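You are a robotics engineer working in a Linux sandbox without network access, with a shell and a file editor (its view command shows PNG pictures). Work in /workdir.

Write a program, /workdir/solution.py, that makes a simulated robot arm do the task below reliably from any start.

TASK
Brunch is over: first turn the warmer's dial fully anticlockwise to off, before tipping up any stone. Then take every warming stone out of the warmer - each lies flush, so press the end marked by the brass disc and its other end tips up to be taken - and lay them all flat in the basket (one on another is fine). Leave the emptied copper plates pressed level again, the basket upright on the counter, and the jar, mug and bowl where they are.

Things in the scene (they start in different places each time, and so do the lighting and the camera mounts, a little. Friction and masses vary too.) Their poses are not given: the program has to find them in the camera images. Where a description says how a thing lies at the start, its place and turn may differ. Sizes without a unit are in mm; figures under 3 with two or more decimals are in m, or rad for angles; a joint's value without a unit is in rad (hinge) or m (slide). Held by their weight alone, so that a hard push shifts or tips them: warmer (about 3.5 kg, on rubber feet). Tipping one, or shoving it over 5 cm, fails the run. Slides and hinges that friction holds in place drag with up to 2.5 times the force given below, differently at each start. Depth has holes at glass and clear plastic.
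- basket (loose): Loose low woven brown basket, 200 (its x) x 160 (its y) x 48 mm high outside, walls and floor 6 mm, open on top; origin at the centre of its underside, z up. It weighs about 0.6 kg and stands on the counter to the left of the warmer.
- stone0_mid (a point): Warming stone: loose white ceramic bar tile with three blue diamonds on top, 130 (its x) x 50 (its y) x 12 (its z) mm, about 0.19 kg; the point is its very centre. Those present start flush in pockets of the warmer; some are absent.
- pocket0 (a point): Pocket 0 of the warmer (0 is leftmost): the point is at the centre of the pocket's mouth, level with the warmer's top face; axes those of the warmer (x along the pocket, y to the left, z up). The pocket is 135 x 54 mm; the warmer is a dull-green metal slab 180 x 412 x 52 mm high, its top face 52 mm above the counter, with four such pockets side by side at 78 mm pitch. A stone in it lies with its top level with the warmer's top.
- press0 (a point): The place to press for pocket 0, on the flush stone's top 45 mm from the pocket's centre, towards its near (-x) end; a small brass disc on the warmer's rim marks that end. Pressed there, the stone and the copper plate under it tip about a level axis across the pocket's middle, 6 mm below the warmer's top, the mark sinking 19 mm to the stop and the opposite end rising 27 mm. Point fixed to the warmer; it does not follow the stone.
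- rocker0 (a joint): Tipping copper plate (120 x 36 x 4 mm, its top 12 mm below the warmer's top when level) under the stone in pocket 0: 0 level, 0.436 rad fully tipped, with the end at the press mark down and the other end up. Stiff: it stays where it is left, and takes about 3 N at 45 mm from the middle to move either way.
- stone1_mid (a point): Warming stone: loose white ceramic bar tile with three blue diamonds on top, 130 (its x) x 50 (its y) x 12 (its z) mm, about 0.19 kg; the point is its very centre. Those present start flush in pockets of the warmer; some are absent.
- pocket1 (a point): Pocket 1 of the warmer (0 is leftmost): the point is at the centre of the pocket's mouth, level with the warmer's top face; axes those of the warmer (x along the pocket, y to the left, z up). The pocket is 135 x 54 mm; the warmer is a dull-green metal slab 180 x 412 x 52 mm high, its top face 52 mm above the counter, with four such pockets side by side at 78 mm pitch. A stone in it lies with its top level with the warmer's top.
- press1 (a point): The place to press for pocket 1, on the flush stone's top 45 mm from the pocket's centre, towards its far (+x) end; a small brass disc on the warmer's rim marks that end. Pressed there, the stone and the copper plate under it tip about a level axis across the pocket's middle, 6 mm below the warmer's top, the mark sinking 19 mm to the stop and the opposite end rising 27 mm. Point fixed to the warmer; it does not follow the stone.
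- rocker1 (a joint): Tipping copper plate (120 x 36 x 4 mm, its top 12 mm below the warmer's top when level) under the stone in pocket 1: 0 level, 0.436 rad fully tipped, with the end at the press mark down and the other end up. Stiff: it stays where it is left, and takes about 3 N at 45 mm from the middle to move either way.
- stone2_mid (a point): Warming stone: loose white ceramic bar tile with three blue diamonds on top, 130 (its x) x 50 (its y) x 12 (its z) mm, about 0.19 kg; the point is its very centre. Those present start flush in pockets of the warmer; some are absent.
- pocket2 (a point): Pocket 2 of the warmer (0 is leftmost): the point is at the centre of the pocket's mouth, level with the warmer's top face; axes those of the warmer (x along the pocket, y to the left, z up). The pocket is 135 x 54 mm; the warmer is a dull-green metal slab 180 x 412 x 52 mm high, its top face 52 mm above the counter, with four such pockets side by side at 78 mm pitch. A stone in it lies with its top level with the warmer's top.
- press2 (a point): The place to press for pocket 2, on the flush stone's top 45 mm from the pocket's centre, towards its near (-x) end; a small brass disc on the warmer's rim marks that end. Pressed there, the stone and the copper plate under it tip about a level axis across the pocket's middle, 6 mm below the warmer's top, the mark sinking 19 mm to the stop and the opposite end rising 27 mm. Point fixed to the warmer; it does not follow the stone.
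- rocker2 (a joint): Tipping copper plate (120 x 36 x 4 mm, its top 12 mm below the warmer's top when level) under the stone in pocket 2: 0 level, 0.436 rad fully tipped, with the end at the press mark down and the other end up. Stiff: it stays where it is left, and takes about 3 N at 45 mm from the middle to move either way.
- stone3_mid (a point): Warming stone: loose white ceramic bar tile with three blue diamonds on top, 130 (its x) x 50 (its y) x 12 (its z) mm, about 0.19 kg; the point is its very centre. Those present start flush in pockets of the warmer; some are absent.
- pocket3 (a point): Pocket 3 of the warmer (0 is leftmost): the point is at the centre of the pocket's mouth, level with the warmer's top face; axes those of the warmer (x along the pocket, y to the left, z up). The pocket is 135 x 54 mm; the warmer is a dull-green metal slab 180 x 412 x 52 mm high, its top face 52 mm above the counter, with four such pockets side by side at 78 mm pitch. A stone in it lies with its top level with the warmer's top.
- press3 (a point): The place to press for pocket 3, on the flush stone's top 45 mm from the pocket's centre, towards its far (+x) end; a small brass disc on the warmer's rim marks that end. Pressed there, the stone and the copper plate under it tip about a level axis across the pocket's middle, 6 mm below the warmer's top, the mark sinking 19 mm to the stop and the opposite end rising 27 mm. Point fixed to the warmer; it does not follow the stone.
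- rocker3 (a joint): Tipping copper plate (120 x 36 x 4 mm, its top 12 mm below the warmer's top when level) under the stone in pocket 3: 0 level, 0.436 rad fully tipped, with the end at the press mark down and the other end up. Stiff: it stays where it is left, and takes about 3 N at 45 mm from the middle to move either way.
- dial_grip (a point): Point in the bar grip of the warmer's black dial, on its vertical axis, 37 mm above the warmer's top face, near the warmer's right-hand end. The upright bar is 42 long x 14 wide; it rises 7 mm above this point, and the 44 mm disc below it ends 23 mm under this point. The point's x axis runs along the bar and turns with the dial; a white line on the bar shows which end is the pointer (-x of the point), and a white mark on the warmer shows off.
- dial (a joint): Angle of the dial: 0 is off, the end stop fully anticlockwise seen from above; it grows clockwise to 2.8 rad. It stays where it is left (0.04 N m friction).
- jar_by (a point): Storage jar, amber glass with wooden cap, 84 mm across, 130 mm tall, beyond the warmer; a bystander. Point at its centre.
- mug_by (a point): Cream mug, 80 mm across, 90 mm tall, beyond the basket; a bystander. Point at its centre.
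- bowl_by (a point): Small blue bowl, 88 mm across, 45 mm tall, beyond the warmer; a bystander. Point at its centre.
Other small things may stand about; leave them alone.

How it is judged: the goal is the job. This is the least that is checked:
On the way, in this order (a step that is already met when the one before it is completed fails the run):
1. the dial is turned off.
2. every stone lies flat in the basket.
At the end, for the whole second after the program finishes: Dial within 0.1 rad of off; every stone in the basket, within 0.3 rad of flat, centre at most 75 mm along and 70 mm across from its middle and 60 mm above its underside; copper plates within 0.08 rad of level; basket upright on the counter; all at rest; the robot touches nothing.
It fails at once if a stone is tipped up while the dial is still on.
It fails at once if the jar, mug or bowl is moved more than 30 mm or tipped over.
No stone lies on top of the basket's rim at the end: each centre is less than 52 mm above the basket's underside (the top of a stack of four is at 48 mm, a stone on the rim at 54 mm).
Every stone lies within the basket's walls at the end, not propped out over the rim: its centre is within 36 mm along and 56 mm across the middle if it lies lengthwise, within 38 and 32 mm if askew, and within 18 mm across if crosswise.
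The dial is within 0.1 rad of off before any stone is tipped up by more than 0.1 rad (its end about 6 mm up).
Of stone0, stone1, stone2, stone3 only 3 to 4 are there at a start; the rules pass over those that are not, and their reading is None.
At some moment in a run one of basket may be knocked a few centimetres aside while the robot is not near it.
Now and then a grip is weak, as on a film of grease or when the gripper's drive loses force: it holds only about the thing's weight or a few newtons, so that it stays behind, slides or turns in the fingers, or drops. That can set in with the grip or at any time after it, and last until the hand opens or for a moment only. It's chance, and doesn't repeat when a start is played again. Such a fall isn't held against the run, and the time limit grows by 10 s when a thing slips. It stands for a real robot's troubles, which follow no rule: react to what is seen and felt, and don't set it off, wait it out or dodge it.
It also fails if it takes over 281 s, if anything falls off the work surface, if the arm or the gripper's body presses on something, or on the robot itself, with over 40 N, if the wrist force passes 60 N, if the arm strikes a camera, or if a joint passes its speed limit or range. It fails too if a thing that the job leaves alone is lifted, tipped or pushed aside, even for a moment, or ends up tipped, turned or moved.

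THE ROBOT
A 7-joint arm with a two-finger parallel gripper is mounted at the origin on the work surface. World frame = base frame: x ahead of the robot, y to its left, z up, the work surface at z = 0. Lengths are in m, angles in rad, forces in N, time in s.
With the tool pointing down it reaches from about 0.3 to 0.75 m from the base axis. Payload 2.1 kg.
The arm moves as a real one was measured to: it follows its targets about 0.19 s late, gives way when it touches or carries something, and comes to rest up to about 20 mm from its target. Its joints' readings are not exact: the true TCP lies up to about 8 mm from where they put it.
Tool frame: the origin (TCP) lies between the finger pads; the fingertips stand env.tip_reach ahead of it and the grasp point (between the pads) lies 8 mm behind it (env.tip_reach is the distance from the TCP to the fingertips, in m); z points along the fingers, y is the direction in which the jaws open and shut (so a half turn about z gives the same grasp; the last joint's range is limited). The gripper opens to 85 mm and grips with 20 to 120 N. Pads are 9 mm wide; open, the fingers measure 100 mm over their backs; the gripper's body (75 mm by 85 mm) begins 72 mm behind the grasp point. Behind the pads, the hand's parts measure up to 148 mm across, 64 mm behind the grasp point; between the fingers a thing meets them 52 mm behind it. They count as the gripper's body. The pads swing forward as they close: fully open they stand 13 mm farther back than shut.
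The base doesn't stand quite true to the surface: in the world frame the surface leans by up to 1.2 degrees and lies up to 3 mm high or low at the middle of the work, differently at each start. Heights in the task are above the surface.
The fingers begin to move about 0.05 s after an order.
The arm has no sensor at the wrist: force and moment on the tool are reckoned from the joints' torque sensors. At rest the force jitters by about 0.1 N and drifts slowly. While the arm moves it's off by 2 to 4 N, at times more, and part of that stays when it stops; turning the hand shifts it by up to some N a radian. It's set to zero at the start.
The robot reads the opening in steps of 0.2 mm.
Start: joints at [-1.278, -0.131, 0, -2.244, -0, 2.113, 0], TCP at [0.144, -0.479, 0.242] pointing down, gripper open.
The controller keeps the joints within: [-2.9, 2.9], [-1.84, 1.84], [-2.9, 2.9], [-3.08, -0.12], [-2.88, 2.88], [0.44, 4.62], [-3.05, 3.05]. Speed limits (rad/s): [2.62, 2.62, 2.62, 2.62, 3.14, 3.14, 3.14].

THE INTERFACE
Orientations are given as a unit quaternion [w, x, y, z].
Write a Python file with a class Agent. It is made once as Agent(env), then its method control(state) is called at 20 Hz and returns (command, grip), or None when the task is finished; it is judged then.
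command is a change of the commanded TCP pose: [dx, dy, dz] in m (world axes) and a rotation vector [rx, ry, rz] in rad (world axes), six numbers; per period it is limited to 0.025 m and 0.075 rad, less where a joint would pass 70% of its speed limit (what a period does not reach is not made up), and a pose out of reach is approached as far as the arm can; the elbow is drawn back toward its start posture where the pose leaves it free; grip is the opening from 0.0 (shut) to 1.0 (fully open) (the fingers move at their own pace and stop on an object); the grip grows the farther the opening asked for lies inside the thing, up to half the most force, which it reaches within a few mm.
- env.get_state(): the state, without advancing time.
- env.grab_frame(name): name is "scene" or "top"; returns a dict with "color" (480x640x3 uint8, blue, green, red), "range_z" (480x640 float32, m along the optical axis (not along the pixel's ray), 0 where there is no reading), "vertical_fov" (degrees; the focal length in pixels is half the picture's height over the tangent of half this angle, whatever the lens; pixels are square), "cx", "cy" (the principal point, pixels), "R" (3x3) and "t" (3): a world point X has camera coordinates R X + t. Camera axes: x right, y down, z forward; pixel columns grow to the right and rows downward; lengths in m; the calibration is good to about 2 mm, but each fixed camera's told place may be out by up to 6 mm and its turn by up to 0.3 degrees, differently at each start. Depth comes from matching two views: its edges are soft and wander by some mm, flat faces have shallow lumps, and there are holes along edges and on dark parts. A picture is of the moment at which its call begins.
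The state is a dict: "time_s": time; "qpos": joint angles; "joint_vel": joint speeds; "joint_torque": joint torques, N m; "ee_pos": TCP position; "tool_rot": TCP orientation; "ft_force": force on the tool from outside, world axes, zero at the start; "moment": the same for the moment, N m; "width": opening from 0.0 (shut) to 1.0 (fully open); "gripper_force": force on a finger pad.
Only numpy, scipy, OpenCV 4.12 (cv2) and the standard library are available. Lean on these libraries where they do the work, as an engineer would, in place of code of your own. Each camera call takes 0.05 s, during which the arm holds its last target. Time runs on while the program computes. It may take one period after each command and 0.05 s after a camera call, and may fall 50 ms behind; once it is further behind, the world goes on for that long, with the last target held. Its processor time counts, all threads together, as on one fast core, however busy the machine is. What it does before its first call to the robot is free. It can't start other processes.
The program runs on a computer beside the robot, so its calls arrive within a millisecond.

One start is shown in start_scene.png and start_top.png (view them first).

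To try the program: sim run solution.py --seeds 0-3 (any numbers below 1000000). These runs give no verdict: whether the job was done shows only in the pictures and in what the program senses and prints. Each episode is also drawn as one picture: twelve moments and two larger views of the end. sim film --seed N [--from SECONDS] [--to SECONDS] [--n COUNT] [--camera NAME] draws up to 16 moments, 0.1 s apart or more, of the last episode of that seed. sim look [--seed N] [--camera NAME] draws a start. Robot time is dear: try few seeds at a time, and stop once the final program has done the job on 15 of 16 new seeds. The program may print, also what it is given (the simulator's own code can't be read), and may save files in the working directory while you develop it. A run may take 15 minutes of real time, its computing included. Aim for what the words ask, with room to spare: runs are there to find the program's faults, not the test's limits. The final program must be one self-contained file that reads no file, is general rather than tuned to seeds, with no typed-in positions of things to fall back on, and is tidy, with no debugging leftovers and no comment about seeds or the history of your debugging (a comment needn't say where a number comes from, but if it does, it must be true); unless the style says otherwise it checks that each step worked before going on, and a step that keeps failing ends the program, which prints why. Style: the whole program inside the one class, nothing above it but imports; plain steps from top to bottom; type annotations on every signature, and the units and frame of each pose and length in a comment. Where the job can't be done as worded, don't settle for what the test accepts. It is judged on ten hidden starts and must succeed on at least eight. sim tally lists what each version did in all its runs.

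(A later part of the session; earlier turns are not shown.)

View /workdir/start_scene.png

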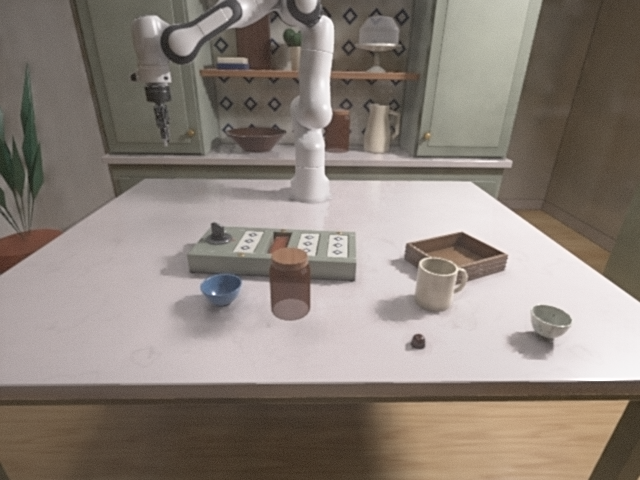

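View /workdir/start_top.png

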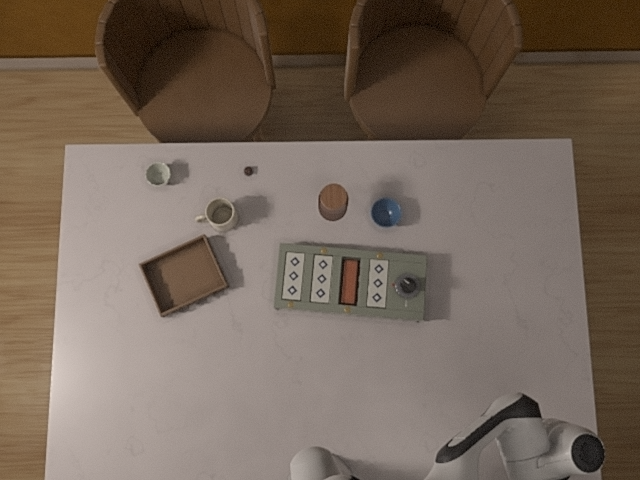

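```bash
cd /workdir; cat > solution.py <<'E'
from collections import deque
from collections.abc import Callable, Generator
from typing import Any, NamedTuple

import cv2
import numpy as np
from scipy.spatial import cKDTree
from scipy.spatial.transform import Rotation


class Agent:
    """Turns the warmer off, stacks its stones in the basket and levels the copper plates.

    Lengths are in m, angles in rad, forces in N and times in s throughout.
    Counter frame: the world frame as the top camera sees it, levelled so that z is the height above the counter.
    Every position is in this frame unless its comment names another.
    Place: [x, y, yaw] of the warmer or basket. Their own frames have the origin on the counter under their middle.
    Pose: [x, y, z, roll, pitch, yaw] of the hand, at the point where the shut fingertips are. With the three angles
    at zero it points down with its x axis along x; pitch raises that axis. The hand frame has the tool's axes.
    Each step is a generator that yields one command per control period.
    """

    Step = Generator[tuple[np.ndarray, float], None, Any]

    class Setback(Exception):
        """A step did not work, but may be tried again."""

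    class Stone(NamedTuple):
        centre: np.ndarray  # m, counter frame
        yaw: float  # rad, counter frame, of the long axis
        pitch: float  # rad, rise along that axis
        roll: float  # rad, rise to the left of that axis
        whole: bool  # nothing lies across it

    # Stones (m).
    STONE_LENGTH, STONE_WIDTH, STONE_THICK = 0.130, 0.050, 0.012
    DIAMOND_PITCH = 0.040
    # Warmer (m, warmer frame; TIP_ANGLE in rad).
    WARMER_HALF = np.array([0.090, 0.206])
    WARMER_TOP = 0.052
    POCKET_Y = (0.160, 0.082, 0.004, -0.074)
    MARKED_END = (-1, 1, -1, 1)  # sign of x at each pocket's brass disc
    DISC_X, PRESS_X, GRASP_X = 0.0785, 0.045, 0.027
    TIP_ANGLE = 0.436
    DIAL_XY = np.array([0.0, -0.156])
    DIAL_TOP, DIAL_BAR = 0.096, 0.014
    # Basket (m, basket frame).
    BASKET_HALF = np.array([0.100, 0.080])
    BASKET_TOP, BASKET_WALL = 0.048, 0.006
    # Hand (m).
    FULL_OPENING, PICK_OPENING, RELEASE_OPENING = 0.085, 0.070, 0.062
    PAD_HALF_WIDTH, FINGER_THICK = 0.0045, 0.0075
    TRAVEL_HEIGHT = 0.170  # m; even a stone that dangles from the pads clears the warmer and the basket
    PERIOD = 0.05  # s
    # Plan view: the top picture resampled on a level plane, columns along x and rows along y (m, counter frame).
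    PLAN_CORNER = np.array([0.10, -0.60])
    PLAN_SIZE = (340, 540)  # columns, rows
    PLAN_HEIGHT, CELL = 0.052, 0.0025
    PATCH = 31  # cells from the middle of a stone template to its side

    def __init__(self, env: Any) -> None:
        self.env = env
        self.steps = self.do_job()
        self.state: dict[str, Any] = {}
        self.level = Rotation.identity()  # turns counter axes into world axes
        self.counter_origin = np.zeros(3)  # m, world frame
        self.hand_error = np.zeros(3)  # m, counter frame: where the joints put the hand less where it is
        self.target = np.zeros(6)  # pose last asked for
        self.recent_targets: deque[np.ndarray] = deque(maxlen=5)  # spans the arm's lag
        self.opening = self.FULL_OPENING  # m, asked of the jaws
        columns, rows = np.meshgrid(np.arange(self.PLAN_SIZE[0]), np.arange(self.PLAN_SIZE[1]))
        self.grid = np.dstack([columns, rows]) * self.CELL + self.PLAN_CORNER  # m, xy of each cell of the plan
        self.shapes, self.templates = self.make_stone_templates()

    def control(self, state: dict[str, Any]) -> tuple[np.ndarray, float] | None:
        self.state = state
        try:
            return next(self.steps, None)
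        except RuntimeError as reason:
            print(f"Stopped at {state['time_s']:.0f} s: {reason}")
            return None

    # ---------------------------------------------------------------- The job

    def do_job(self) -> Step:
        self.survey()
        yield from self.insist("feeling for the warmer", self.feel_for_warmer)
        yield from self.insist("turning the dial off", self.turn_dial_off)
        yield from self.insist("feeling the warmer's slope", self.feel_slope)
        while True:
            while self.stones_to_move():
                yield from self.insist("moving a stone", self.move_stone, tries=6)
            yield from self.insist("levelling the plates", self.level_plates)
            if not self.stones_to_move():
                break
        print(f"Done at {self.state['time_s']:.0f} s")

    def insist(self, name: str, step: Callable[[], Step], tries: int = 3) -> Step:
        """Does a step; after a setback, backs off, looks again and has another try."""
        for self.attempt in range(tries):
            try:
                yield from step()
                return
            except self.Setback as reason:
                print(f"Setback at {self.state['time_s']:.0f} s in {name}: {reason}")
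                last_reason = str(reason)
            yield from self.back_off()
        raise RuntimeError(f"{name} failed {tries} times, the last because {last_reason}")

    def back_off(self) -> Step:
        """Lets go, rises clear and takes a fresh look."""
        try:
            yield from self.set_jaws(min(self.jaw_gap() + 0.012, self.FULL_OPENING))
            yield from self.step_back_and_look()
        except self.Setback as reason:
            raise RuntimeError(f"the arm could not back off: {reason}") from reason

    def feel_for_warmer(self) -> Step:
        """Touches the near side, right end and top by the dial, to tie the arm's readings to the top camera."""
        self.opening = 0.0
        gap, low, high = 0.024, self.WARMER_TOP - 0.013, self.WARMER_TOP + 0.020  # m
        near, right = -self.WARMER_HALF + [-self.PAD_HALF_WIDTH, -self.FINGER_THICK]  # m, warmer frame, at contact
        yaw = self.handy_yaw(self.warmer[2], self.on_warmer(0.0, right, 0.0))
        probes = (  # fingertips at contact and direction of approach, warmer frame
            (np.array([-0.060, -0.165, self.WARMER_TOP]), np.array([0.0, 0.0, -1.0])),
            (np.array([near, -0.165, low]), np.array([1.0, 0.0, 0.0])),
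            (np.array([-0.060, right, low]), np.array([0.0, 1.0, 0.0])),
        )
        for contact, inward in probes:
            start = self.on_warmer(*(contact - gap * inward))
            direction = (self.on_warmer(*contact) - start) / gap
            yield from self.travel(self.pose([*start[:2], max(start[2], high)], yaw), high)
            yield from self.move(self.pose(start, yaw))
            yield from self.settle(0.002)
            if not (yield from self.feel(direction, 2 * gap)):
                raise self.Setback("the fingers met nothing")
            error = (self.tip() - self.on_warmer(*contact)) @ direction
            yield from self.move(self.pose(self.tip() - 0.012 * direction, yaw))
            self.correct_hand(error * direction)

    def feel_slope(self) -> Step:
        """Touches the top between the two left pockets, to refine the counter's slope along the warmer."""
        self.opening = 0.0
        y = (self.POCKET_Y[0] + self.POCKET_Y[1]) / 2  # m, warmer frame
        above = self.on_warmer(0.0, y, self.WARMER_TOP + 0.012)
        yield from self.travel(self.pose(above, self.handy_yaw(self.warmer[2], above)))
        yield from self.settle(0.003)
        if not (yield from self.feel(np.array([0.0, 0.0, -1.0]), 0.024)):
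            raise self.Setback("the fingers met nothing")
        self.top_slope = (self.tip()[2] - self.WARMER_TOP) / (y + 0.165)
        yield from self.rise(self.WARMER_TOP + 0.020)

    def turn_dial_off(self) -> Step:
        """Grips the bar, turns it anticlockwise until the end stop is felt, and looks to make sure."""
        grip = self.on_warmer(*self.DIAL_XY, self.DIAL_TOP - 0.020)
        above = grip + [0.0, 0.0, 0.035]
        angle = self.read_dial()
        half_way = self.handy_yaw(self.warmer[2] - angle / 2, grip, wrist_limit=np.pi / 2)
        start_yaw, off_yaw = half_way - angle / 2, half_way + angle / 2
        self.opening = 0.050
        yield from self.travel(self.pose(above, start_yaw), above[2])
        yield from self.settle(0.002)
        if (yield from self.feel(np.array([0.0, 0.0, -1.0]), 0.035, speed=0.05)):
            raise self.Setback("a finger landed on the dial")
        yield from self.settle(0.0015)
        yield from self.set_jaws(0.0)
        if abs(self.jaw_gap() - self.DIAL_BAR) > 0.003:
            raise self.Setback("the jaws did not close squarely on the bar")
        yield from self.move(self.pose(grip, off_yaw - 0.12), pace=0.7)
        yield from self.hold(0.25)
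        free_torque = self.state["joint_torque"][6]  # N m
        stop_felt = False
        while self.target[5] < off_yaw + 0.20 and not stop_felt:
            yield from self.send(self.target + [0.0, 0.0, 0.0, 0.0, 0.0, 0.008], free=np.eye(6)[5])
            stop_felt = abs(self.state["joint_torque"][6] - free_torque) > 0.25
        square = abs(self.jaw_gap() - self.DIAL_BAR) < 0.002 and abs(self.hand_yaw() - off_yaw) < 0.12
        yield from self.set_jaws(0.050)
        yield from self.step_back_and_look()
        if not (stop_felt and square):
            raise self.Setback("the end stop was not felt with the bar square in the jaws")
        if abs(self.read_dial()) > 0.3:
            raise self.Setback("the pointer is not at the off mark")

    def move_stone(self) -> Step:
        """Takes one stone to the basket, then looks to see that it lies well there."""
        waiting = self.stones_to_move()
        if not waiting:
            return
        stone = waiting[0]
        pocket = self.pocket_of(stone)
        if pocket is None:
            yield from self.pick_up_stray(stone)
        else:
            yield from self.tip_up(pocket)
            yield from self.pick_from_pocket(pocket)
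        yield from self.lay_in_basket(stone)
        yield from self.step_back_and_look()
        if len(self.stones_to_move()) >= len(waiting):
            raise self.Setback("the stone does not lie flat in the basket")

    def tip_up(self, pocket: int) -> Step:
        """Presses the stone's marked end down to the stop."""
        sunk = yield from self.press(pocket, self.MARKED_END[pocket] * self.PRESS_X, 0.006)
        if sunk < 0.014:
            raise self.Setback(f"the stone in pocket {pocket} sank only {sunk * 1000:.0f} mm")

    def level_plates(self) -> Step:
        """Presses each plate's raised end down to its level stop, 12 mm below the warmer's top."""
        for pocket in range(4):
            sunk = yield from self.press(pocket, -self.MARKED_END[pocket] * self.PRESS_X, 0.018)
            if abs(sunk - self.STONE_THICK) > 0.003:
                raise self.Setback(f"plate {pocket} stopped {sunk * 1000:.0f} mm down")
        yield from self.step_back_and_look()

    def press(self, pocket: int, x: float, start: float) -> Step:
        """Presses down with shut fingers at x (warmer frame), from start above the top; returns the depth reached."""
        self.opening = 0.0
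        top = self.pocket_point(pocket, x, 0.0)
        above = top + [0.0, 0.0, start]
        yield from self.travel(self.pose(above, self.handy_yaw(self.warmer[2], top)), self.WARMER_TOP + 0.035)
        yield from self.settle(0.003)
        yield from self.feel(np.array([0.0, 0.0, -1.0]), start + 0.045, speed=0.035, force=15.0)
        sunk = top[2] - self.tip()[2]
        yield from self.rise(self.WARMER_TOP + 0.025)
        return sunk

    def pick_from_pocket(self, pocket: int) -> Step:
        """Grips the raised half of a tipped stone as near its middle as the warmer's top allows."""
        raised = -self.MARKED_END[pocket]
        grip = self.pocket_point(pocket, raised * self.GRASP_X, 0.0025)
        yaw = self.handy_yaw(self.warmer[2], grip)
        pitch = raised * self.TIP_ANGLE * np.cos(yaw - self.warmer[2])
        centre = self.pocket_point(pocket, 0.0, -self.STONE_THICK / 2)
        yield from self.pick_up(grip, yaw, pitch, centre)

    def pick_up_stray(self, stone: Stone) -> Step:
        """Grips a stone that lies anywhere else, as near its middle as there is room for the fingers."""
        axis = self.rotation(self.pose(stone.centre, stone.yaw, stone.pitch)).apply([1.0, 0.0, 0.0])
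        across = np.array([-np.sin(stone.yaw), np.cos(stone.yaw)])
        options = []
        for along in (0.0, 0.015, -0.015, 0.030, -0.030, 0.045, -0.045):
            grip = stone.centre + along * axis - [0.0, 0.0, self.STONE_THICK / 2]
            fingers = grip[:2] + np.outer([-0.042, -0.036, 0.036, 0.042], across)
            blocked = max(self.sample(self.height, fingers, grip[2]).max() - grip[2] - 0.004, 0.0)
            options.append((blocked + 0.1 * abs(along), grip))
        options.sort(key=self.first)
        grip = options[self.attempt // 2][1]
        yaw = self.handy_yaw(stone.yaw, grip)
        yield from self.pick_up(grip, yaw, stone.pitch * np.cos(yaw - stone.yaw), stone.centre)

    def pick_up(self, grip: np.ndarray, yaw: float, pitch: float, centre: np.ndarray) -> Step:
        """Closes the jaws with the fingertips at grip on a stone of that yaw, pitch and centre, and lifts it."""
        lean = float(np.clip(pitch / 2, -0.25, 0.25))  # rad; the other half of the pitch is taken out at the basket
        down = np.array([0.0, 0.0, -1.0])
        ahead = self.rotation(self.pose(grip, yaw, lean)).apply([0.0, 0.0, 1.0])
        goal = grip + self.pad_retreat(self.STONE_WIDTH) * ahead
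        self.opening = self.PICK_OPENING
        yield from self.travel(self.pose(goal - 0.020 * down, yaw, lean), goal[2] + 0.025)
        yield from self.settle(0.002)
        if (yield from self.feel(down, 0.020, speed=0.04)):
            if self.tip()[2] > goal[2] + 0.004:
                raise self.Setback("a finger landed on something beside the stone")
            goal[2] = self.tip()[2] + self.pad_retreat(self.PICK_OPENING) - self.pad_retreat(self.STONE_WIDTH)
        yield from self.move(self.pose(goal, yaw, lean))
        yield from self.settle(0.001)
        yield from self.set_jaws(0.0)
        self.check_held()
        self.held_centre = self.hand_rotation().inv().apply(centre - self.tip())  # m, hand frame
        self.held_pitch = pitch - lean  # rad, against the hand's x axis
        yield from self.rise(self.TRAVEL_HEIGHT, pace=0.5)
        self.check_held()

    def lay_in_basket(self, stone: Stone) -> Step:
        """Carries the held stone over, makes sure that neither it nor the basket has shifted, and sets it down."""
        for _ in range(3):
            goal = self.pose_to_lay(*self.choose_spot(stone))
            yield from self.travel(self.pose([*goal[:2], self.TRAVEL_HEIGHT], goal[5], goal[4]))
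            yield from self.hold(0.3)
            self.check_held()
            if not self.basket_has_moved():
                break
            print(f"The basket has moved at {self.state['time_s']:.0f} s")
            yield from self.step_back_and_look()
        swing = self.see_held_pitch() - goal[4] - self.held_pitch
        if abs(swing) > 0.15:
            yield from self.lay_on_counter(self.held_pitch + swing)
            raise self.Setback(f"the stone turned {swing:.2f} rad in the fingers and was laid on the counter")
        yield from self.move(goal + [0.0, 0.0, 0.014, 0.0, 0.0, 0.0])
        yield from self.settle(0.002)
        self.check_held()
        yield from self.feel(np.array([0.0, 0.0, -1.0]), 0.028, force=4.0)
        yield from self.set_jaws(self.RELEASE_OPENING)

    def pose_to_lay(self, centre: np.ndarray, yaw: float) -> np.ndarray:
        """The pose that holds the stone level at that centre and yaw, either way round, whichever is handier."""
        options = []
        for turns in range(-3, 4):
            pose = self.pose(centre, yaw + turns * np.pi, -self.held_pitch)
            pose[:3] -= self.rotation(pose).apply(self.held_centre)
            wrist = pose[:3] - self.rotation(pose).apply([0.0, 0.0, 0.28])
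            strain = 30 * max(np.hypot(*wrist[:2]) - 0.70, 0.0) + 30 * max(abs(self.wrist_angle(pose)) - 2.5, 0.0)
            options.append((abs(pose[5] - self.target[5]) + 10 * strain, pose))
        return min(options, key=self.first)[1]

    def lay_on_counter(self, held_pitch: float) -> Step:
        """Stands the low end of a stone that has swung in the fingers on free counter, and lays it over."""
        spot = self.free_spot()
        low_side = -np.sign(held_pitch)  # sign of the hand's x at the stone's low end
        lean = float(np.clip(-held_pitch, -0.45, 0.45))
        yaw = self.handy_yaw(np.arctan2(spot[1], spot[0]) + np.pi / 2, spot)
        toward_low = low_side * np.array([np.cos(yaw), np.sin(yaw), 0.0])
        yield from self.travel(self.pose([*spot[:2], self.TRAVEL_HEIGHT], yaw, lean))
        yield from self.move(self.pose([*spot[:2], 0.130], yaw, lean))
        yield from self.hold(0.3)
        self.check_held()
        slope = abs(self.see_held_pitch())
        length = self.STONE_LENGTH / 2 + abs(self.held_centre[0])  # m, from the pads to the low end
        foot = np.array([*spot[:2], 0.0]) + length * np.cos(slope) * toward_low
        yield from self.move(self.pose([*spot[:2], length * np.sin(slope) + 0.030], yaw, lean))
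        yield from self.feel(np.array([0.0, 0.0, -1.0]), 0.040, speed=0.04, force=4.0)
        length = np.linalg.norm(self.tip() - foot)
        slope = np.arcsin(self.tip()[2] / length)
        for angle in np.arange(slope, 0.30, -0.025):
            tip = foot + (length - 0.004) * (np.array([0.0, 0.0, np.sin(angle)]) - np.cos(angle) * toward_low)
            yield from self.send(self.pose(tip, yaw, lean), free=np.ones(6))
        yield from self.hold(0.3)
        yield from self.set_jaws(self.PICK_OPENING)

    def check_held(self) -> None:
        if abs(self.jaw_gap() - self.STONE_WIDTH) > 0.006:
            raise self.Setback(f"the stone is not in the jaws, which are {self.jaw_gap() * 1000:.0f} mm apart")

    def step_back_and_look(self) -> Step:
        """Swings the arm back to where it started, out of the cameras' way, and looks."""
        yield from self.rise(self.WARMER_TOP + 0.030)
        yaw = np.arctan2(self.park[1], self.park[0]) - np.clip(self.wrist_angle(self.target), -2.5, -0.5)
        yield from self.travel(self.pose(self.park, yaw))
        self.look()

    # ---------------------------------------------------------------- Deciding

    def stones_to_move(self) -> list[Stone]:
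        """The stones that do not yet lie well in the basket: strays from the top down, then pockets from the left."""
        order = []
        for stone in self.stones:
            if not self.lies_in_basket(stone):
                pocket = self.pocket_of(stone)
                order.append((-stone.centre[2] if pocket is None else 1.0 + pocket, stone))
        return [stone for _, stone in sorted(order, key=self.first)]

    def pocket_of(self, stone: Stone) -> int | None:
        x, y = self.to_local(self.warmer, stone.centre[:2])
        pocket = int(np.argmin(np.abs(np.array(self.POCKET_Y) - y)))
        seated = abs(stone.centre[2] - self.WARMER_TOP + self.STONE_THICK / 2) < 0.008
        lined_up = abs(y - self.POCKET_Y[pocket]) < 0.007 and abs(np.sin(stone.yaw - self.warmer[2])) < 0.1
        return pocket if seated and lined_up and abs(x) < 0.016 else None

    def lies_in_basket(self, stone: Stone) -> bool:
        if not stone.whole:
            return bool(np.all(np.abs(self.to_local(self.basket, stone.centre[:2])) < self.BASKET_HALF))
        flat = abs(stone.pitch) < 0.15 and abs(stone.roll) < 0.24
        return flat and stone.centre[2] < 0.056 and self.wall_room(stone.centre, stone.yaw, 0.0) > -0.005

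    def wall_room(self, centre: np.ndarray, yaw: float, finger_span: float) -> float:
        """Least distance to the basket's walls from a level stone and from fingers finger_span to each side."""
        corner = np.array([[self.STONE_LENGTH / 2, self.STONE_WIDTH / 2], [0.040, finger_span]])
        outline = np.concatenate([corner * sign for sign in ([1, 1], [1, -1], [-1, 1], [-1, -1])])
        points = self.to_local(self.basket, self.to_counter(np.array([*centre[:2], yaw]), outline))
        return float(np.min(self.BASKET_HALF - self.BASKET_WALL - np.abs(points)))

    def choose_spot(self, held: Stone) -> tuple[np.ndarray, float]:
        """Centre and yaw for the next stone: squarely on the top one, or else on the basket's floor."""
        pile = [s for s in self.stones if s is not held and s.whole and self.lies_in_basket(s)]
        on_floor = self.BASKET_WALL + self.STONE_THICK / 2
        if not pile:
            return np.array([*self.basket[:2], on_floor]), self.basket[2]
        top = pile[int(np.argmax([s.centre[2] for s in pile]))]
        top_place = np.array([*top.centre[:2], top.yaw])
        inward = np.clip(self.to_local(top_place, self.basket[:2]), [-0.008, -0.004], [0.008, 0.004])
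        centre = np.array([*self.to_counter(top_place, inward), top.centre[2] + self.STONE_THICK])
        yaw = top.yaw + np.clip(np.sin(2 * (self.basket[2] - top.yaw)) / 2, -0.08, 0.08)
        options = [(-self.wall_room(centre, yaw, 0.043), centre, yaw)]
        if options[0][0] > -0.008:
            stone_room = cv2.distanceTransform(1 - self.stone_mask, cv2.DIST_L2, 3) * self.CELL
            footprint = np.mgrid[-0.065:0.066:0.013, -0.035:0.036:0.014].reshape(2, -1).T  # m, with the fingers
            for x, y in np.mgrid[-0.048:0.049:0.006, -0.030:0.031:0.006].reshape(2, -1).T:  # m, basket frame
                centre = np.array([*self.to_counter(self.basket, np.array([x, y])), on_floor])
                for yaw in (self.basket[2], self.basket[2] + np.pi / 2):
                    points = self.to_counter(np.array([*centre[:2], yaw]), footprint)
                    room = self.sample(stone_room, points, on_floor).min()
                    if room > 0.002:
                        options.append((-min(room, self.wall_room(centre, yaw, 0.043)), centre, yaw))
        return min(options, key=self.first)[1:]

    def free_spot(self) -> np.ndarray:
        """A point of bare counter in easy reach with room all round it, near the hand."""
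        taken = cv2.morphologyEx((self.height > 0.009).astype(np.uint8), cv2.MORPH_OPEN, np.ones((3, 3)))
        room = cv2.distanceTransform(1 - taken, cv2.DIST_L2, 3) * self.CELL
        reach = np.linalg.norm(self.grid, axis=2)
        merit = np.minimum(room, 0.130) - 0.05 * np.linalg.norm(self.grid - self.target[:2], axis=2)
        merit[(reach < 0.34) | (reach > 0.66) | (self.grid[..., 0] < 0.20) | (self.grid[..., 1] < -0.25)] = -1.0
        return np.array([*self.grid.reshape(-1, 2)[np.argmax(merit)], 0.0])

    # ---------------------------------------------------------------- Seeing

    def survey(self) -> None:
        """Finds the counter's plane, then everything on it."""
        _, points, _ = self.photograph("top", 2)
        points = points[::4, ::4].reshape(-1, 3)
        points = points[(np.abs(points[:, 0] - 0.55) < 0.35) & (np.abs(points[:, 1]) < 0.55)]
        terms = np.column_stack([points[:, :2], np.ones(len(points))])
        plane = np.zeros(3)
        for band in (0.030, 0.015, 0.010):
            near = np.abs(points[:, 2] - terms @ plane) < band
            plane = np.linalg.lstsq(terms[near], points[near, 2], rcond=None)[0]
        self.level = Rotation.from_rotvec([plane[1], -plane[0], 0.0])
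        self.counter_origin = np.array([0.0, 0.0, plane[2]])
        self.top_slope = 0.0  # felt rise of the warmer's top per length toward its left end
        self.park = self.tip()
        self.target = self.pose(self.park, self.hand_rotation().as_euler("xyz")[2])
        self.clutter = np.zeros(self.grid.shape[:2], bool)
        self.look()
        known = self.inside(self.warmer, self.WARMER_HALF + 0.015) | self.inside(self.basket, self.BASKET_HALF + 0.02)
        standing = cv2.morphologyEx(((self.height > 0.010) & ~known).astype(np.uint8), cv2.MORPH_OPEN, np.ones((3, 3)))
        self.clutter = (cv2.dilate(standing, np.ones((9, 9))) > 0) & ~known
        self.stones = [stone for stone in self.stones if self.pocket_of(stone) is not None]
        if len(self.stones) < 3:
            raise RuntimeError(f"only {len(self.stones)} stones were found in the warmer")

    def photograph(self, camera: str, count: int) -> tuple[np.ndarray, np.ndarray, dict[str, Any]]:
        """Averages some frames. Returns colour, each pixel's point (counter frame, NaN in holes) and the last frame."""
        frames = [self.env.grab_frame(camera) for _ in range(count)]
        frame = frames[-1]
        colour = sum(f["color"].astype(np.float32) for f in frames) / count
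        readings = sum((f["range_z"] > 0).astype(np.float32) for f in frames)
        depth = sum(f["range_z"] for f in frames) / np.where(readings > 0, readings, np.nan)
        focal = 240 / np.tan(np.radians(frame["vertical_fov"]) / 2)
        rotation = frame["R"] @ self.level.as_matrix()  # counter axes to camera axes
        shift = frame["R"] @ self.counter_origin + frame["t"]
        columns, rows = np.meshgrid((np.arange(640) - frame["cx"]) / focal, (np.arange(480) - frame["cy"]) / focal)
        points = (np.dstack([columns * depth, rows * depth, depth]) - shift) @ rotation
        lens = np.array([[focal, 0.0, frame["cx"]], [0.0, focal, frame["cy"]], [0.0, 0.0, 1.0]])
        return colour, points, {"projection": lens @ np.column_stack([rotation, shift]), "eye": -rotation.T @ shift}

    def look(self) -> None:
        """Renews the plan view and finds the warmer, basket and stones in it."""
        self.basket_walls = self.see_from_front(2)
        colour, points, camera = self.photograph("top", 5)
        self.eye = camera["eye"]
        plan_to_counter = np.array([[self.CELL, 0, self.PLAN_CORNER[0]], [0, self.CELL, self.PLAN_CORNER[1]],
                                    [0, 0, self.PLAN_HEIGHT], [0, 0, 1]])
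        warp = (camera["projection"] @ plan_to_counter, self.PLAN_SIZE, None, cv2.INTER_LINEAR | cv2.WARP_INVERSE_MAP)
        valid = np.isfinite(points[..., 2]).astype(np.float32)
        height = cv2.GaussianBlur(np.nan_to_num(points[..., 2]).astype(np.float32), (0, 0), 0.9)
        height /= np.maximum(cv2.GaussianBlur(valid, (0, 0), 0.9), 1e-3)
        self.height = cv2.warpPerspective(height, *warp)  # m above the counter
        colour = cv2.warpPerspective(colour, *warp)
        colour /= np.median(colour[::4, ::4][np.abs(self.height[::4, ::4]) < 0.005], axis=0)
        self.brightness = colour.mean(axis=2)  # the counter's is 1
        self.redness, self.greenness = self.tints(colour)
        self.warmer = self.find_warmer()
        self.basket = self.find_basket()
        self.stones = self.find_stones()

    @staticmethod
    def tints(colour: np.ndarray) -> tuple[np.ndarray, np.ndarray]:
        """Redness and greenness of a picture whose counter is (1, 1, 1); shadows hardly change them."""
        blue, green, red = cv2.split(np.log(cv2.GaussianBlur(colour, (0, 0), 0.7) + 0.03))
        return red - blue, green - (red + blue) / 2

    def find_warmer(self) -> np.ndarray:
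        """The warmer's place: roughly from its green outline, then exactly from the four brass discs."""
        green = (self.greenness > 0.05) & (np.abs(self.redness) < 0.3) & (np.abs(self.height - self.WARMER_TOP) < 0.02)
        outlines = cv2.findContours(green.astype(np.uint8), cv2.RETR_EXTERNAL, cv2.CHAIN_APPROX_SIMPLE)[0]
        if not hasattr(self, "warmer"):
            place, size = self.fit_box(max(outlines, key=cv2.contourArea)) if outlines else (None, np.zeros(2))
            if np.any(np.abs(size[::-1] - 2 * self.WARMER_HALF) > 0.035):
                raise RuntimeError("the warmer was not found")
            place[2] = place[2] % np.pi - np.pi / 2
        else:
            place = self.warmer
        discs = np.column_stack([np.array(self.MARKED_END) * self.DISC_X, self.POCKET_Y])  # m, warmer frame
        brass = np.clip(self.redness - 0.15, 0.0, None) * (self.greenness > 0.0)
        cells, weights = self.grid[brass > 0], brass[brass > 0]
        for radius in (0.016, 0.011):
            local = self.to_local(place, cells)
            near = [weights * (np.linalg.norm(local - disc, axis=1) < radius) for disc in discs]
            seen = [i for i in range(4) if near[i].sum() > 1.5]
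            if len(seen) < 3:
                break
            found = np.array([np.average(cells, axis=0, weights=near[i]) for i in seen])
            model = discs[seen] - discs[seen].mean(axis=0)
            yaw = np.angle(np.vdot(model @ [1, 1j], found @ [1, 1j]))
            place = np.array([*self.to_counter(np.array([*found.mean(axis=0), yaw]), -discs[seen].mean(axis=0)), yaw])
        return place

    def find_basket(self) -> np.ndarray:
        """The basket's place, from its brown outline less the outer walls that the camera sees at a slant."""
        brown = (self.redness > 0.28) & (np.abs(self.height - 0.025) < 0.045) & ~self.inside(self.warmer, self.WARMER_HALF)
        brown = cv2.morphologyEx(brown.astype(np.uint8), cv2.MORPH_CLOSE, np.ones((3, 3)))
        for outline in cv2.findContours(brown, cv2.RETR_EXTERNAL, cv2.CHAIN_APPROX_SIMPLE)[0]:
            place, size = self.fit_box(outline)
            if np.all(np.abs(size - 2 * self.BASKET_HALF - 0.003) < 0.016):
                shrink = self.PLAN_HEIGHT / self.eye[2]  # of the underside in the plan, toward the camera
                slant = self.to_local(place, self.eye[:2]) * shrink
                wall_seen = np.sign(slant) * np.maximum(np.abs(slant) - shrink * self.BASKET_HALF, 0.0)
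                return np.array([*self.to_counter(place, -wall_seen / 2), place[2]])
        raise RuntimeError("the basket was not found")

    def fit_box(self, outline: np.ndarray) -> tuple[np.ndarray, np.ndarray]:
        """Place (yaw along the long side) and [length, width] of the box round an outline in the plan."""
        middle, size, degrees = cv2.minAreaRect(outline)
        yaw = np.radians(degrees) + (np.pi / 2 if size[0] < size[1] else 0.0)
        return np.array([*(np.array(middle) * self.CELL + self.PLAN_CORNER), yaw]), np.sort(size)[::-1] * self.CELL

    def read_dial(self) -> float:
        """The dial's angle from off, clockwise: the direction in which a bright line runs along the bar's top."""
        angles = np.arange(-0.4, 3.1, 0.02)
        ray = np.stack(np.meshgrid(np.arange(0.007, 0.0181, 0.001), [-0.0045, 0.0, 0.0045]), axis=2)  # m, on the bar
        centre = self.to_counter(self.warmer, self.DIAL_XY)
        ridges = []
        for angle in angles:
            points = self.to_counter(np.array([*centre, self.warmer[2] + np.pi - angle]), ray.reshape(-1, 2))
            right, line, left = self.sample(self.brightness, points, self.DIAL_TOP).reshape(3, -1)
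            ridges.append(np.mean(line - np.maximum(left, right)))
        return float(angles[np.argmax(ridges)])

    def make_stone_templates(self) -> tuple[list[tuple[float, float]], np.ndarray]:
        """(yaw, length in the plan) of each look a stone may have, and weights for its outline and its diamonds."""
        offsets = np.arange(-self.PATCH, self.PATCH + 1) * self.CELL
        cells = np.dstack(np.meshgrid(offsets, offsets)).reshape(-1, 2)
        shapes, templates = [], []
        for length in (0.130, 0.120, 0.108, 0.090, 0.070):
            scale = length / self.STONE_LENGTH
            for yaw in np.radians(np.arange(0, 180, 2)):
                along, across = np.abs(self.to_local(np.array([0.0, 0.0, yaw]), cells)).T
                outside = np.maximum(along - length / 2, across - self.STONE_WIDTH / 2)  # m beyond the outline
                outline = -outside * np.exp(-(outside / 0.005) ** 2)
                inner, outer = np.maximum(outline, 0.0), np.maximum(-outline, 0.0)
                outline = (inner / inner.sum() - outer / outer.sum()) * scale ** 0.5
                size = np.minimum(along / scale, np.abs(along / scale - self.DIAMOND_PITCH)) + across
                diamonds, face = np.exp(-((size - 0.010) / 0.003) ** 2), 1.0 * (outside < -0.003)
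                shapes.append((yaw, length))
                templates.append(np.concatenate([outline, face / face.sum() - diamonds / diamonds.sum()]))
        return shapes, np.array(templates, np.float32)

    def find_stones(self) -> list[Stone]:
        """Matches the templates to everything pale and raised, the best match first."""
        pale = (self.redness < 0.2) & (self.redness > -0.5) & (self.greenness < 0.045)
        dial = np.linalg.norm(self.grid - self.to_counter(self.warmer, self.DIAL_XY), axis=2) < 0.040
        mask = pale & (self.height > 0.006) & (self.height < 0.140) & ~self.clutter & ~(dial & (self.brightness < 0.7))
        mask &= np.linalg.norm(self.grid, axis=2) > 0.22
        disc = cv2.getStructuringElement(cv2.MORPH_ELLIPSE, (9, 9))
        self.stone_mask = cv2.morphologyEx(mask.astype(np.uint8), cv2.MORPH_OPEN, disc)
        relief = self.stone_mask + np.clip(self.height, 0.0, 0.140) / 0.050
        shade = self.brightness / np.maximum(cv2.dilate(self.brightness, disc), 0.1)
        layers = np.pad(np.array([relief, 2 * shade], np.float32), ((0, 0), *[(self.PATCH, self.PATCH)] * 2), "edge")
        rows, columns = np.nonzero(cv2.erode(self.stone_mask, cv2.getStructuringElement(cv2.MORPH_ELLIPSE, (13, 13))))
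        windows = np.lib.stride_tricks.sliding_window_view(layers, (2 * self.PATCH + 1,) * 2, axis=(1, 2))
        scores = np.moveaxis(windows, 0, 2)[rows, columns].reshape(len(rows), self.templates.shape[1]) @ self.templates.T
        best, middles = scores.max(axis=1), self.grid[rows, columns]
        stones, claimed = [], np.zeros(mask.shape, bool)
        while len(best) and best.max() > 0.4:
            index = int(np.argmax(best))
            yaw, length = self.shapes[int(np.argmax(scores[index]))]
            place, half = np.array([*middles[index], yaw]), np.array([length, self.STONE_WIDTH]) / 2
            face = self.inside(place, half - 0.008)
            if (self.stone_mask[face] > 0).mean() > 0.8 and claimed[face].mean() < 0.1:
                stones.append(self.measure_stone(place, length, face))
                claimed |= self.inside(place, half)
                best[claimed[rows, columns]] = 0.0
            best[np.linalg.norm(middles - middles[index], axis=1) < 0.008] = 0.0
        return stones

    def measure_stone(self, place: np.ndarray, length: float, face: np.ndarray) -> Stone:
        """A stone's pose from its place and length in the plan and the heights on its face."""
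        local = self.to_local(place, self.grid[face])
        rise, side_rise, top = np.linalg.lstsq(np.column_stack([local, np.ones(len(local))]), self.height[face], None)[0]
        ends = []
        for along in (-length / 2, length / 2):
            height = top + rise * along
            seen = self.to_counter(place, np.array([along, 0.0]))
            stretch = (self.eye[2] - height) / (self.eye[2] - self.PLAN_HEIGHT)
            ends.append(np.array([*(self.eye[:2] + (seen - self.eye[:2]) * stretch), height]))
        axis = ends[1] - ends[0]
        yaw, pitch = np.arctan2(axis[1], axis[0]), np.arctan2(axis[2], np.hypot(*axis[:2]))
        centre = np.mean(ends, axis=0) + self.rotation(self.pose(axis, yaw, pitch)).apply([0, 0, self.STONE_THICK / 2])
        return self.Stone(centre, yaw, pitch, np.arctan(side_rise), np.linalg.norm(axis) > 0.112)

    def see_from_front(self, count: int) -> np.ndarray:
        """Takes the scene camera's view. Keeps its pale points, and returns its brown ones below the basket's rim."""
        colour, points, _ = self.photograph("scene", count)
        near = (np.abs(points[..., 0] - 0.50) < 0.40) & (np.abs(points[..., 1]) < 0.65)
        counter = near & (np.abs(points[..., 2]) < 0.015)
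        points[..., 2] -= np.median(points[counter][:, 2])
        colour /= np.median(colour[counter], axis=0)
        redness, _ = self.tints(colour)
        pale = near & (np.abs(redness) < 0.2) & (colour.mean(axis=2) > 0.4)
        self.pale_points = points[pale]
        return points[near & (redness > 0.28) & (np.abs(points[..., 2] - 0.032) < 0.020)]

    def basket_has_moved(self) -> bool:
        """Whether the scene camera now sees basket walls where it saw none at the last look."""
        walls = self.see_from_front(2)
        walls = walls[np.all(np.abs(self.to_local(self.basket, walls[:, :2])) < self.BASKET_HALF + 0.040, axis=1)]
        self.moved_share = np.mean(cKDTree(self.basket_walls).query(walls)[0] > 0.007)
        return len(walls) < 50 or self.moved_share > 0.08

    def see_held_pitch(self) -> float:
        """The held stone's pitch along the hand's yaw, from the main axis of the pale points about the pads."""
        self.see_from_front(2)
        tip = self.tip()
        offsets = self.pale_points - tip
        along, across = self.to_local(np.array([0.0, 0.0, self.hand_yaw()]), offsets[:, :2]).T
        keep = (np.abs(across) < 0.035) & (np.hypot(along, offsets[:, 2]) < 0.125) & (offsets[:, 2] < 0.045)
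        profile = np.column_stack([along, offsets[:, 2]])[keep & (self.pale_points[:, 2] > tip[2] - 0.108)]
        if len(profile) < 40:
            return self.target[4] + self.held_pitch
        forward, up, _, _ = cv2.fitLine(profile.astype(np.float32), cv2.DIST_WELSCH, 0.008, 1e-4, 1e-3).ravel()
        pitch = float(np.arctan2(up * np.sign(forward), abs(forward)))
        if abs(pitch) > 1.0 and abs(self.held_centre[0]) > 0.010:  # the longer end is the one that hangs down
            pitch = (pitch * -np.sign(self.held_centre[0]) % np.pi) * -np.sign(self.held_centre[0])
        return pitch

    def sample(self, layer: np.ndarray, points: np.ndarray, height: float) -> np.ndarray:
        """Reads a layer of the plan where it shows the given xy points at the given height."""
        seen = self.eye[:2] + (points - self.eye[:2]) * (self.eye[2] - self.PLAN_HEIGHT) / (self.eye[2] - height)
        cells = ((seen - self.PLAN_CORNER) / self.CELL).astype(np.float32)
        return cv2.remap(layer, cells[None], None, cv2.INTER_LINEAR)[0]

    def inside(self, place: np.ndarray, half: np.ndarray) -> np.ndarray:
        """The cells of the plan within a box of the given place and half sizes."""
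        corners = self.to_counter(place, half * [[1, 1], [1, -1], [-1, -1], [-1, 1]])
        mask = np.zeros(self.grid.shape[:2], np.uint8)
        cv2.fillConvexPoly(mask, np.round((corners - self.PLAN_CORNER) / self.CELL * 16).astype(np.int32), 1, shift=4)
        return mask > 0

    # ---------------------------------------------------------------- Moving

    def send(self, pose: np.ndarray, free: np.ndarray | None = None) -> Step:
        """One period's command: the change of target, plus a share of the arm's error except along free."""
        turn, last_turn = self.rotation(pose), self.rotation(self.target)
        tip_offset = [0.0, 0.0, self.env.tip_reach]
        shift = pose[:3] - turn.apply(tip_offset) - self.target[:3] + last_turn.apply(tip_offset)
        command = np.concatenate([shift, (turn * last_turn.inv()).as_rotvec()])
        self.recent_targets.append(self.target)
        due = self.recent_targets[0]  # where the lagging arm should be by now
        if np.linalg.norm(pose[:3] - due[:3]) < 0.015 and np.abs(pose[3:] - due[3:]).max() < 0.25:
            error = np.concatenate([due[:3] - self.tip(), (self.rotation(due) * self.hand_rotation().inv()).as_rotvec()])
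            if np.abs(pose[3:] - due[3:]).max() > 0.02:
                error[3:] = 0.0
            if free is not None:
                error = 0.0 * error if free.all() else error - free * (free @ error)
            command += np.clip(error, -0.008, 0.008) * [0.2, 0.2, 0.2, 0.1, 0.1, 0.1]
        self.target = pose
        yield self.level.apply(command.reshape(2, 3)).ravel(), self.opening / self.FULL_OPENING

    def move(self, goal: np.ndarray, pace: float = 1.0) -> Step:
        """Moves to a pose in a straight line."""
        yield from self.follow(np.linspace(self.target, goal, 20), pace)

    def rise(self, height: float, pace: float = 1.0) -> Step:
        """Goes straight up to at least that height, easing off first if the hand was pressing down."""
        goal = self.target.copy()
        goal[2] = max(height, self.tip()[2], goal[2])
        if goal[2] > self.target[2] + 0.002:
            yield from self.follow(np.linspace(self.target, goal, 20), pace)

    def travel(self, goal: np.ndarray, height: float = TRAVEL_HEIGHT) -> Step:
        """Goes up, swings about the base and comes down to a pose. A long way is crossed at the travel height."""
        start = self.target
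        if np.linalg.norm(goal[:2] - start[:2]) > 0.19:
            height = max(height, self.TRAVEL_HEIGHT)
        across = np.linspace(start, goal, 40)
        reach = np.linspace(np.hypot(*start[:2]), np.hypot(*goal[:2]), 40)
        bearing = np.linspace(np.arctan2(start[1], start[0]), np.arctan2(goal[1], goal[0]), 40)
        across[:, 0], across[:, 1] = reach * np.cos(bearing), reach * np.sin(bearing)
        across[:, 2] = np.linspace(max(start[2], height), max(goal[2], height), 40)
        yield from self.follow(np.concatenate([[start], across, [goal]]), 1.0)

    def follow(self, path: np.ndarray, pace: float) -> Step:
        """Runs along a chain of poses at a share of full speed, easing in and out and round corners."""
        steps = np.diff(path, axis=0)
        swing = np.diff(np.arctan2(path[:, 1], path[:, 0]))
        times = np.max([np.linalg.norm(steps[:, :2], axis=1) / 0.42, np.abs(steps[:, 2]) / 0.25, np.abs(swing) / 1.1,
                        np.linalg.norm(steps[:, 3:], axis=1) / 1.3, np.abs(swing - steps[:, 5]) / 1.6], axis=0) / pace
        times = np.concatenate([[0.0], np.cumsum(times + 1e-9)])
        ticks = np.arange(-6, times[-1] / self.PERIOD + 7) * self.PERIOD
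        window = np.hanning(9)[1:-1]
        poses = [np.convolve(np.interp(ticks, times, column), window / window.sum(), "valid") for column in path.T]
        rest_force = self.state["ft_force"]
        for pose in np.array(poses).T[1:]:
            yield from self.send(pose, free=np.ones(6))
            force = np.linalg.norm(self.state["ft_force"])
            if force > 30.0 and force > np.linalg.norm(rest_force) + 8.0:
                yield from self.ease_off()
                raise self.Setback(f"the hand ran into something with {force:.0f} N")

    def settle(self, tolerance: float) -> Step:
        """Works the arm's sticking joints until the hand is within tolerance of its target."""
        calm = 0
        rest_force = self.state["ft_force"]
        for _ in range(50):
            yield from self.send(self.target)
            error = np.linalg.norm(self.target[:3] - self.tip())
            calm = calm + 1 if error < tolerance else 0
            if calm == 3:
                return
            if np.linalg.norm(self.state["ft_force"] - rest_force) > 12.0:
                break
        if error > tolerance + 0.003:
            yield from self.ease_off()
            raise self.Setback(f"the hand stays {error * 1000:.0f} mm from its target")

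    def feel(self, direction: np.ndarray, distance: float, speed: float = 0.025, force: float = 3.0) -> Step:
        """Creeps along a direction until pushed back with that force; returns whether it was, within distance."""
        along = np.concatenate([direction, np.zeros(3)])
        start, rest_force = self.target, self.state["ft_force"]
        empty = self.state["gripper_force"] < 0.5  # then the pads feel a touch more truly than the joints do
        for tick in range(1, int(distance / speed / self.PERIOD) + 6):
            yield from self.send(start + along * min(tick * speed * self.PERIOD, distance), free=along)
            push = (rest_force - self.state["ft_force"]) @ direction
            if push > force + 3.0 * empty or (empty and self.state["gripper_force"] > force / 2):
                return True
        return False

    def ease_off(self) -> Step:
        """Draws the target back to where the hand is."""
        for pose in np.linspace(self.target, [*self.tip(), *self.target[3:]], 6)[1:]:
            yield from self.send(pose, free=np.ones(6))

    def hold(self, duration: float) -> Step:
        for _ in range(round(duration / self.PERIOD)):
            yield from self.send(self.target, free=np.ones(6))

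    def set_jaws(self, opening: float) -> Step:
        """Asks for an opening and waits until the fingers have stopped."""
        self.opening = opening
        yield from self.hold(0.15)
        for _ in range(30):
            gap = self.jaw_gap()
            yield from self.hold(0.10)
            if abs(self.jaw_gap() - gap) < 0.0003:
                return

    def correct_hand(self, error: np.ndarray) -> None:
        """Takes a newly felt error out of the hand's readings, without moving it."""
        self.hand_error = self.hand_error + error
        self.target = self.target - [*error, 0.0, 0.0, 0.0]
        self.recent_targets.clear()

    # ---------------------------------------------------------------- Geometry

    def tip(self) -> np.ndarray:
        """Where the shut fingertips are."""
        tcp = self.level.inv().apply(self.state["ee_pos"] - self.counter_origin) - self.hand_error
        return tcp + self.hand_rotation().apply([0.0, 0.0, self.env.tip_reach])

    def hand_rotation(self) -> Rotation:
        return self.level.inv() * Rotation.from_quat(np.roll(self.state["tool_rot"], -1))

    def hand_yaw(self) -> float:
        """The measured yaw, on the same turn as the target's."""
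        return self.target[5] + (self.hand_rotation() * self.rotation(self.target).inv()).as_rotvec()[2]

    def jaw_gap(self) -> float:
        return self.state["width"] * self.FULL_OPENING

    @staticmethod
    def pad_retreat(opening: float) -> float:
        """How far behind their shut position the fingertips are at an opening: they swing on an arc."""
        return 0.057 - np.sqrt(0.057 ** 2 - (opening / 2 - 0.006) ** 2)

    def handy_yaw(self, yaw: float, point: np.ndarray, wrist_limit: float = 2.4) -> float:
        """Of the yaws half turns apart that give one grasp at point, the nearest that the last joint allows."""
        yaws = yaw + np.pi * np.arange(-3, 4)
        yaws = yaws[np.abs(np.arctan2(point[1], point[0]) - yaws) <= wrist_limit]
        return float(yaws[np.argmin(np.abs(yaws - self.target[5]))])

    @staticmethod
    def wrist_angle(pose: np.ndarray) -> float:
        """About what the last joint reads at a pose."""
        return np.arctan2(pose[1], pose[0]) - pose[5]

    @staticmethod
    def pose(point: Any, yaw: float, pitch: float = 0.0) -> np.ndarray:
        return np.array([*point, 0.0, pitch, yaw])

    @staticmethod
    def rotation(pose: np.ndarray) -> Rotation:
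        """Turns hand axes into counter axes."""
        return Rotation.from_euler("xyz", [np.pi + pose[3], -pose[4], pose[5]])

    def on_warmer(self, x: float, y: float, z: float) -> np.ndarray:
        """A point given in the warmer frame."""
        return np.array([*self.to_counter(self.warmer, np.array([x, y])), z])

    def pocket_point(self, pocket: int, x: float, height: float) -> np.ndarray:
        """The point x along a pocket (warmer frame) at a height above the warmer's top as it was felt."""
        y = self.POCKET_Y[pocket]
        return self.on_warmer(x, y, self.WARMER_TOP + self.top_slope * (y + 0.165) + height)

    @staticmethod
    def to_counter(place: np.ndarray, points: np.ndarray) -> np.ndarray:
        """xy points from the frame of a place into the counter frame."""
        cos, sin = np.cos(place[2]), np.sin(place[2])
        return points @ np.array([[cos, sin], [-sin, cos]]) + place[:2]

    @staticmethod
    def to_local(place: np.ndarray, points: np.ndarray) -> np.ndarray:
        """xy points from the counter frame into the frame of a place."""
        cos, sin = np.cos(place[2]), np.sin(place[2])
        return (points - place[:2]) @ np.array([[cos, -sin], [sin, cos]])

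    @staticmethod
    def first(option: tuple) -> float:
        return option[0]
E
cat > dev/off.py <<'E'
import sys,pickle,time,numpy as np,cv2
sys.path.insert(0,'/workdir'); from solution import Agent
np.set_printoptions(precision=3,suppress=True,linewidth=200)
class Env:
    tip_reach=.011
    def __init__(s,fr): s.fr=fr; s.i=0
    def grab_frame(s,n): s.i+=1; return s.fr[n][s.i%len(s.fr[n])]
def draw(a):
    im=np.clip(np.dstack([a.brightness]*3)*170,0,255).astype('u1'); im[a.stone_mask>0,0]//=2
    im=cv2.resize(im,None,fx=2,fy=2)
    def box(p,h,c,z=.052):
        q=a.to_counter(p,np.array(h)*[[1,1],[1,-1],[-1,-1],[-1,1]]); q=a.eye[:2]+(q-a.eye[:2])*(a.eye[2]-.052)/(a.eye[2]-z)
        cv2.polylines(im,[np.round(((q-a.PLAN_CORNER)/a.CELL*2+.5)*16).astype('i4')],True,c,1,cv2.LINE_AA,4)
    box(a.warmer,a.WARMER_HALF,(0,255,0)); box(a.basket,a.BASKET_HALF,(255,255,0),.048)
    for s in a.stones: box(np.r_[s.centre[:2],s.yaw],[.065*np.cos(s.pitch),.025],(0,0,255) if s.whole else (255,0,255),s.centre[2]+.006)
    return im.transpose(1,0,2)[::-1,::-1][60:620,60:980]
if __name__=='__main__':
  ims=[]
  for i in range(8):
    st,fr=pickle.load(open(f'/workdir/dev/s{i}.pkl','rb'))
    a=Agent(Env(fr)); a.state=st; a.survey(); t=time.process_time(); a.look(); t=time.process_time()-t
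    print(i,a.warmer,a.basket,'dial',round(a.read_dial(),2),'t',round(t,2),a.basket_has_moved(),a.moved_share,a.free_spot())
    for s in a.stones: print('   ',a.pocket_of(s),a.to_local(a.warmer,s.centre[:2]),np.array([s.centre[2],np.sin(s.yaw-a.warmer[2]),s.pitch,s.roll]),s.whole)
    ims.append(draw(a))
  cv2.imwrite('/workdir/dev/a.png',np.vstack([np.hstack(ims[i:i+2]) for i in range(0,6,2)]))
E
OMP_NUM_THREADS=1 OPENBLAS_NUM_THREADS=1 python3 dev/off.py
```

View /workdir/dev/a.png

```text
Traceback (most recent call last):
  File "/workdir/dev/off.py", line 21, in <module>
    a=Agent(Env(fr)); a.state=st; a.survey(); t=time.process_time(); a.look(); t=time.process_time()-t
                                  ~~~~~~~~^^
  File "/workdir/solution.py", line 422, in survey
    self.look()
    ~~~~~~~~~^^
  File "/workdir/solution.py", line 461, in look
    self.warmer = self.find_warmer()
                  ~~~~~~~~~~~~~~~~^^
  File "/workdir/solution.py", line 478, in find_warmer
    raise RuntimeError("the warmer was not found")
RuntimeError: the warmer was not found
```

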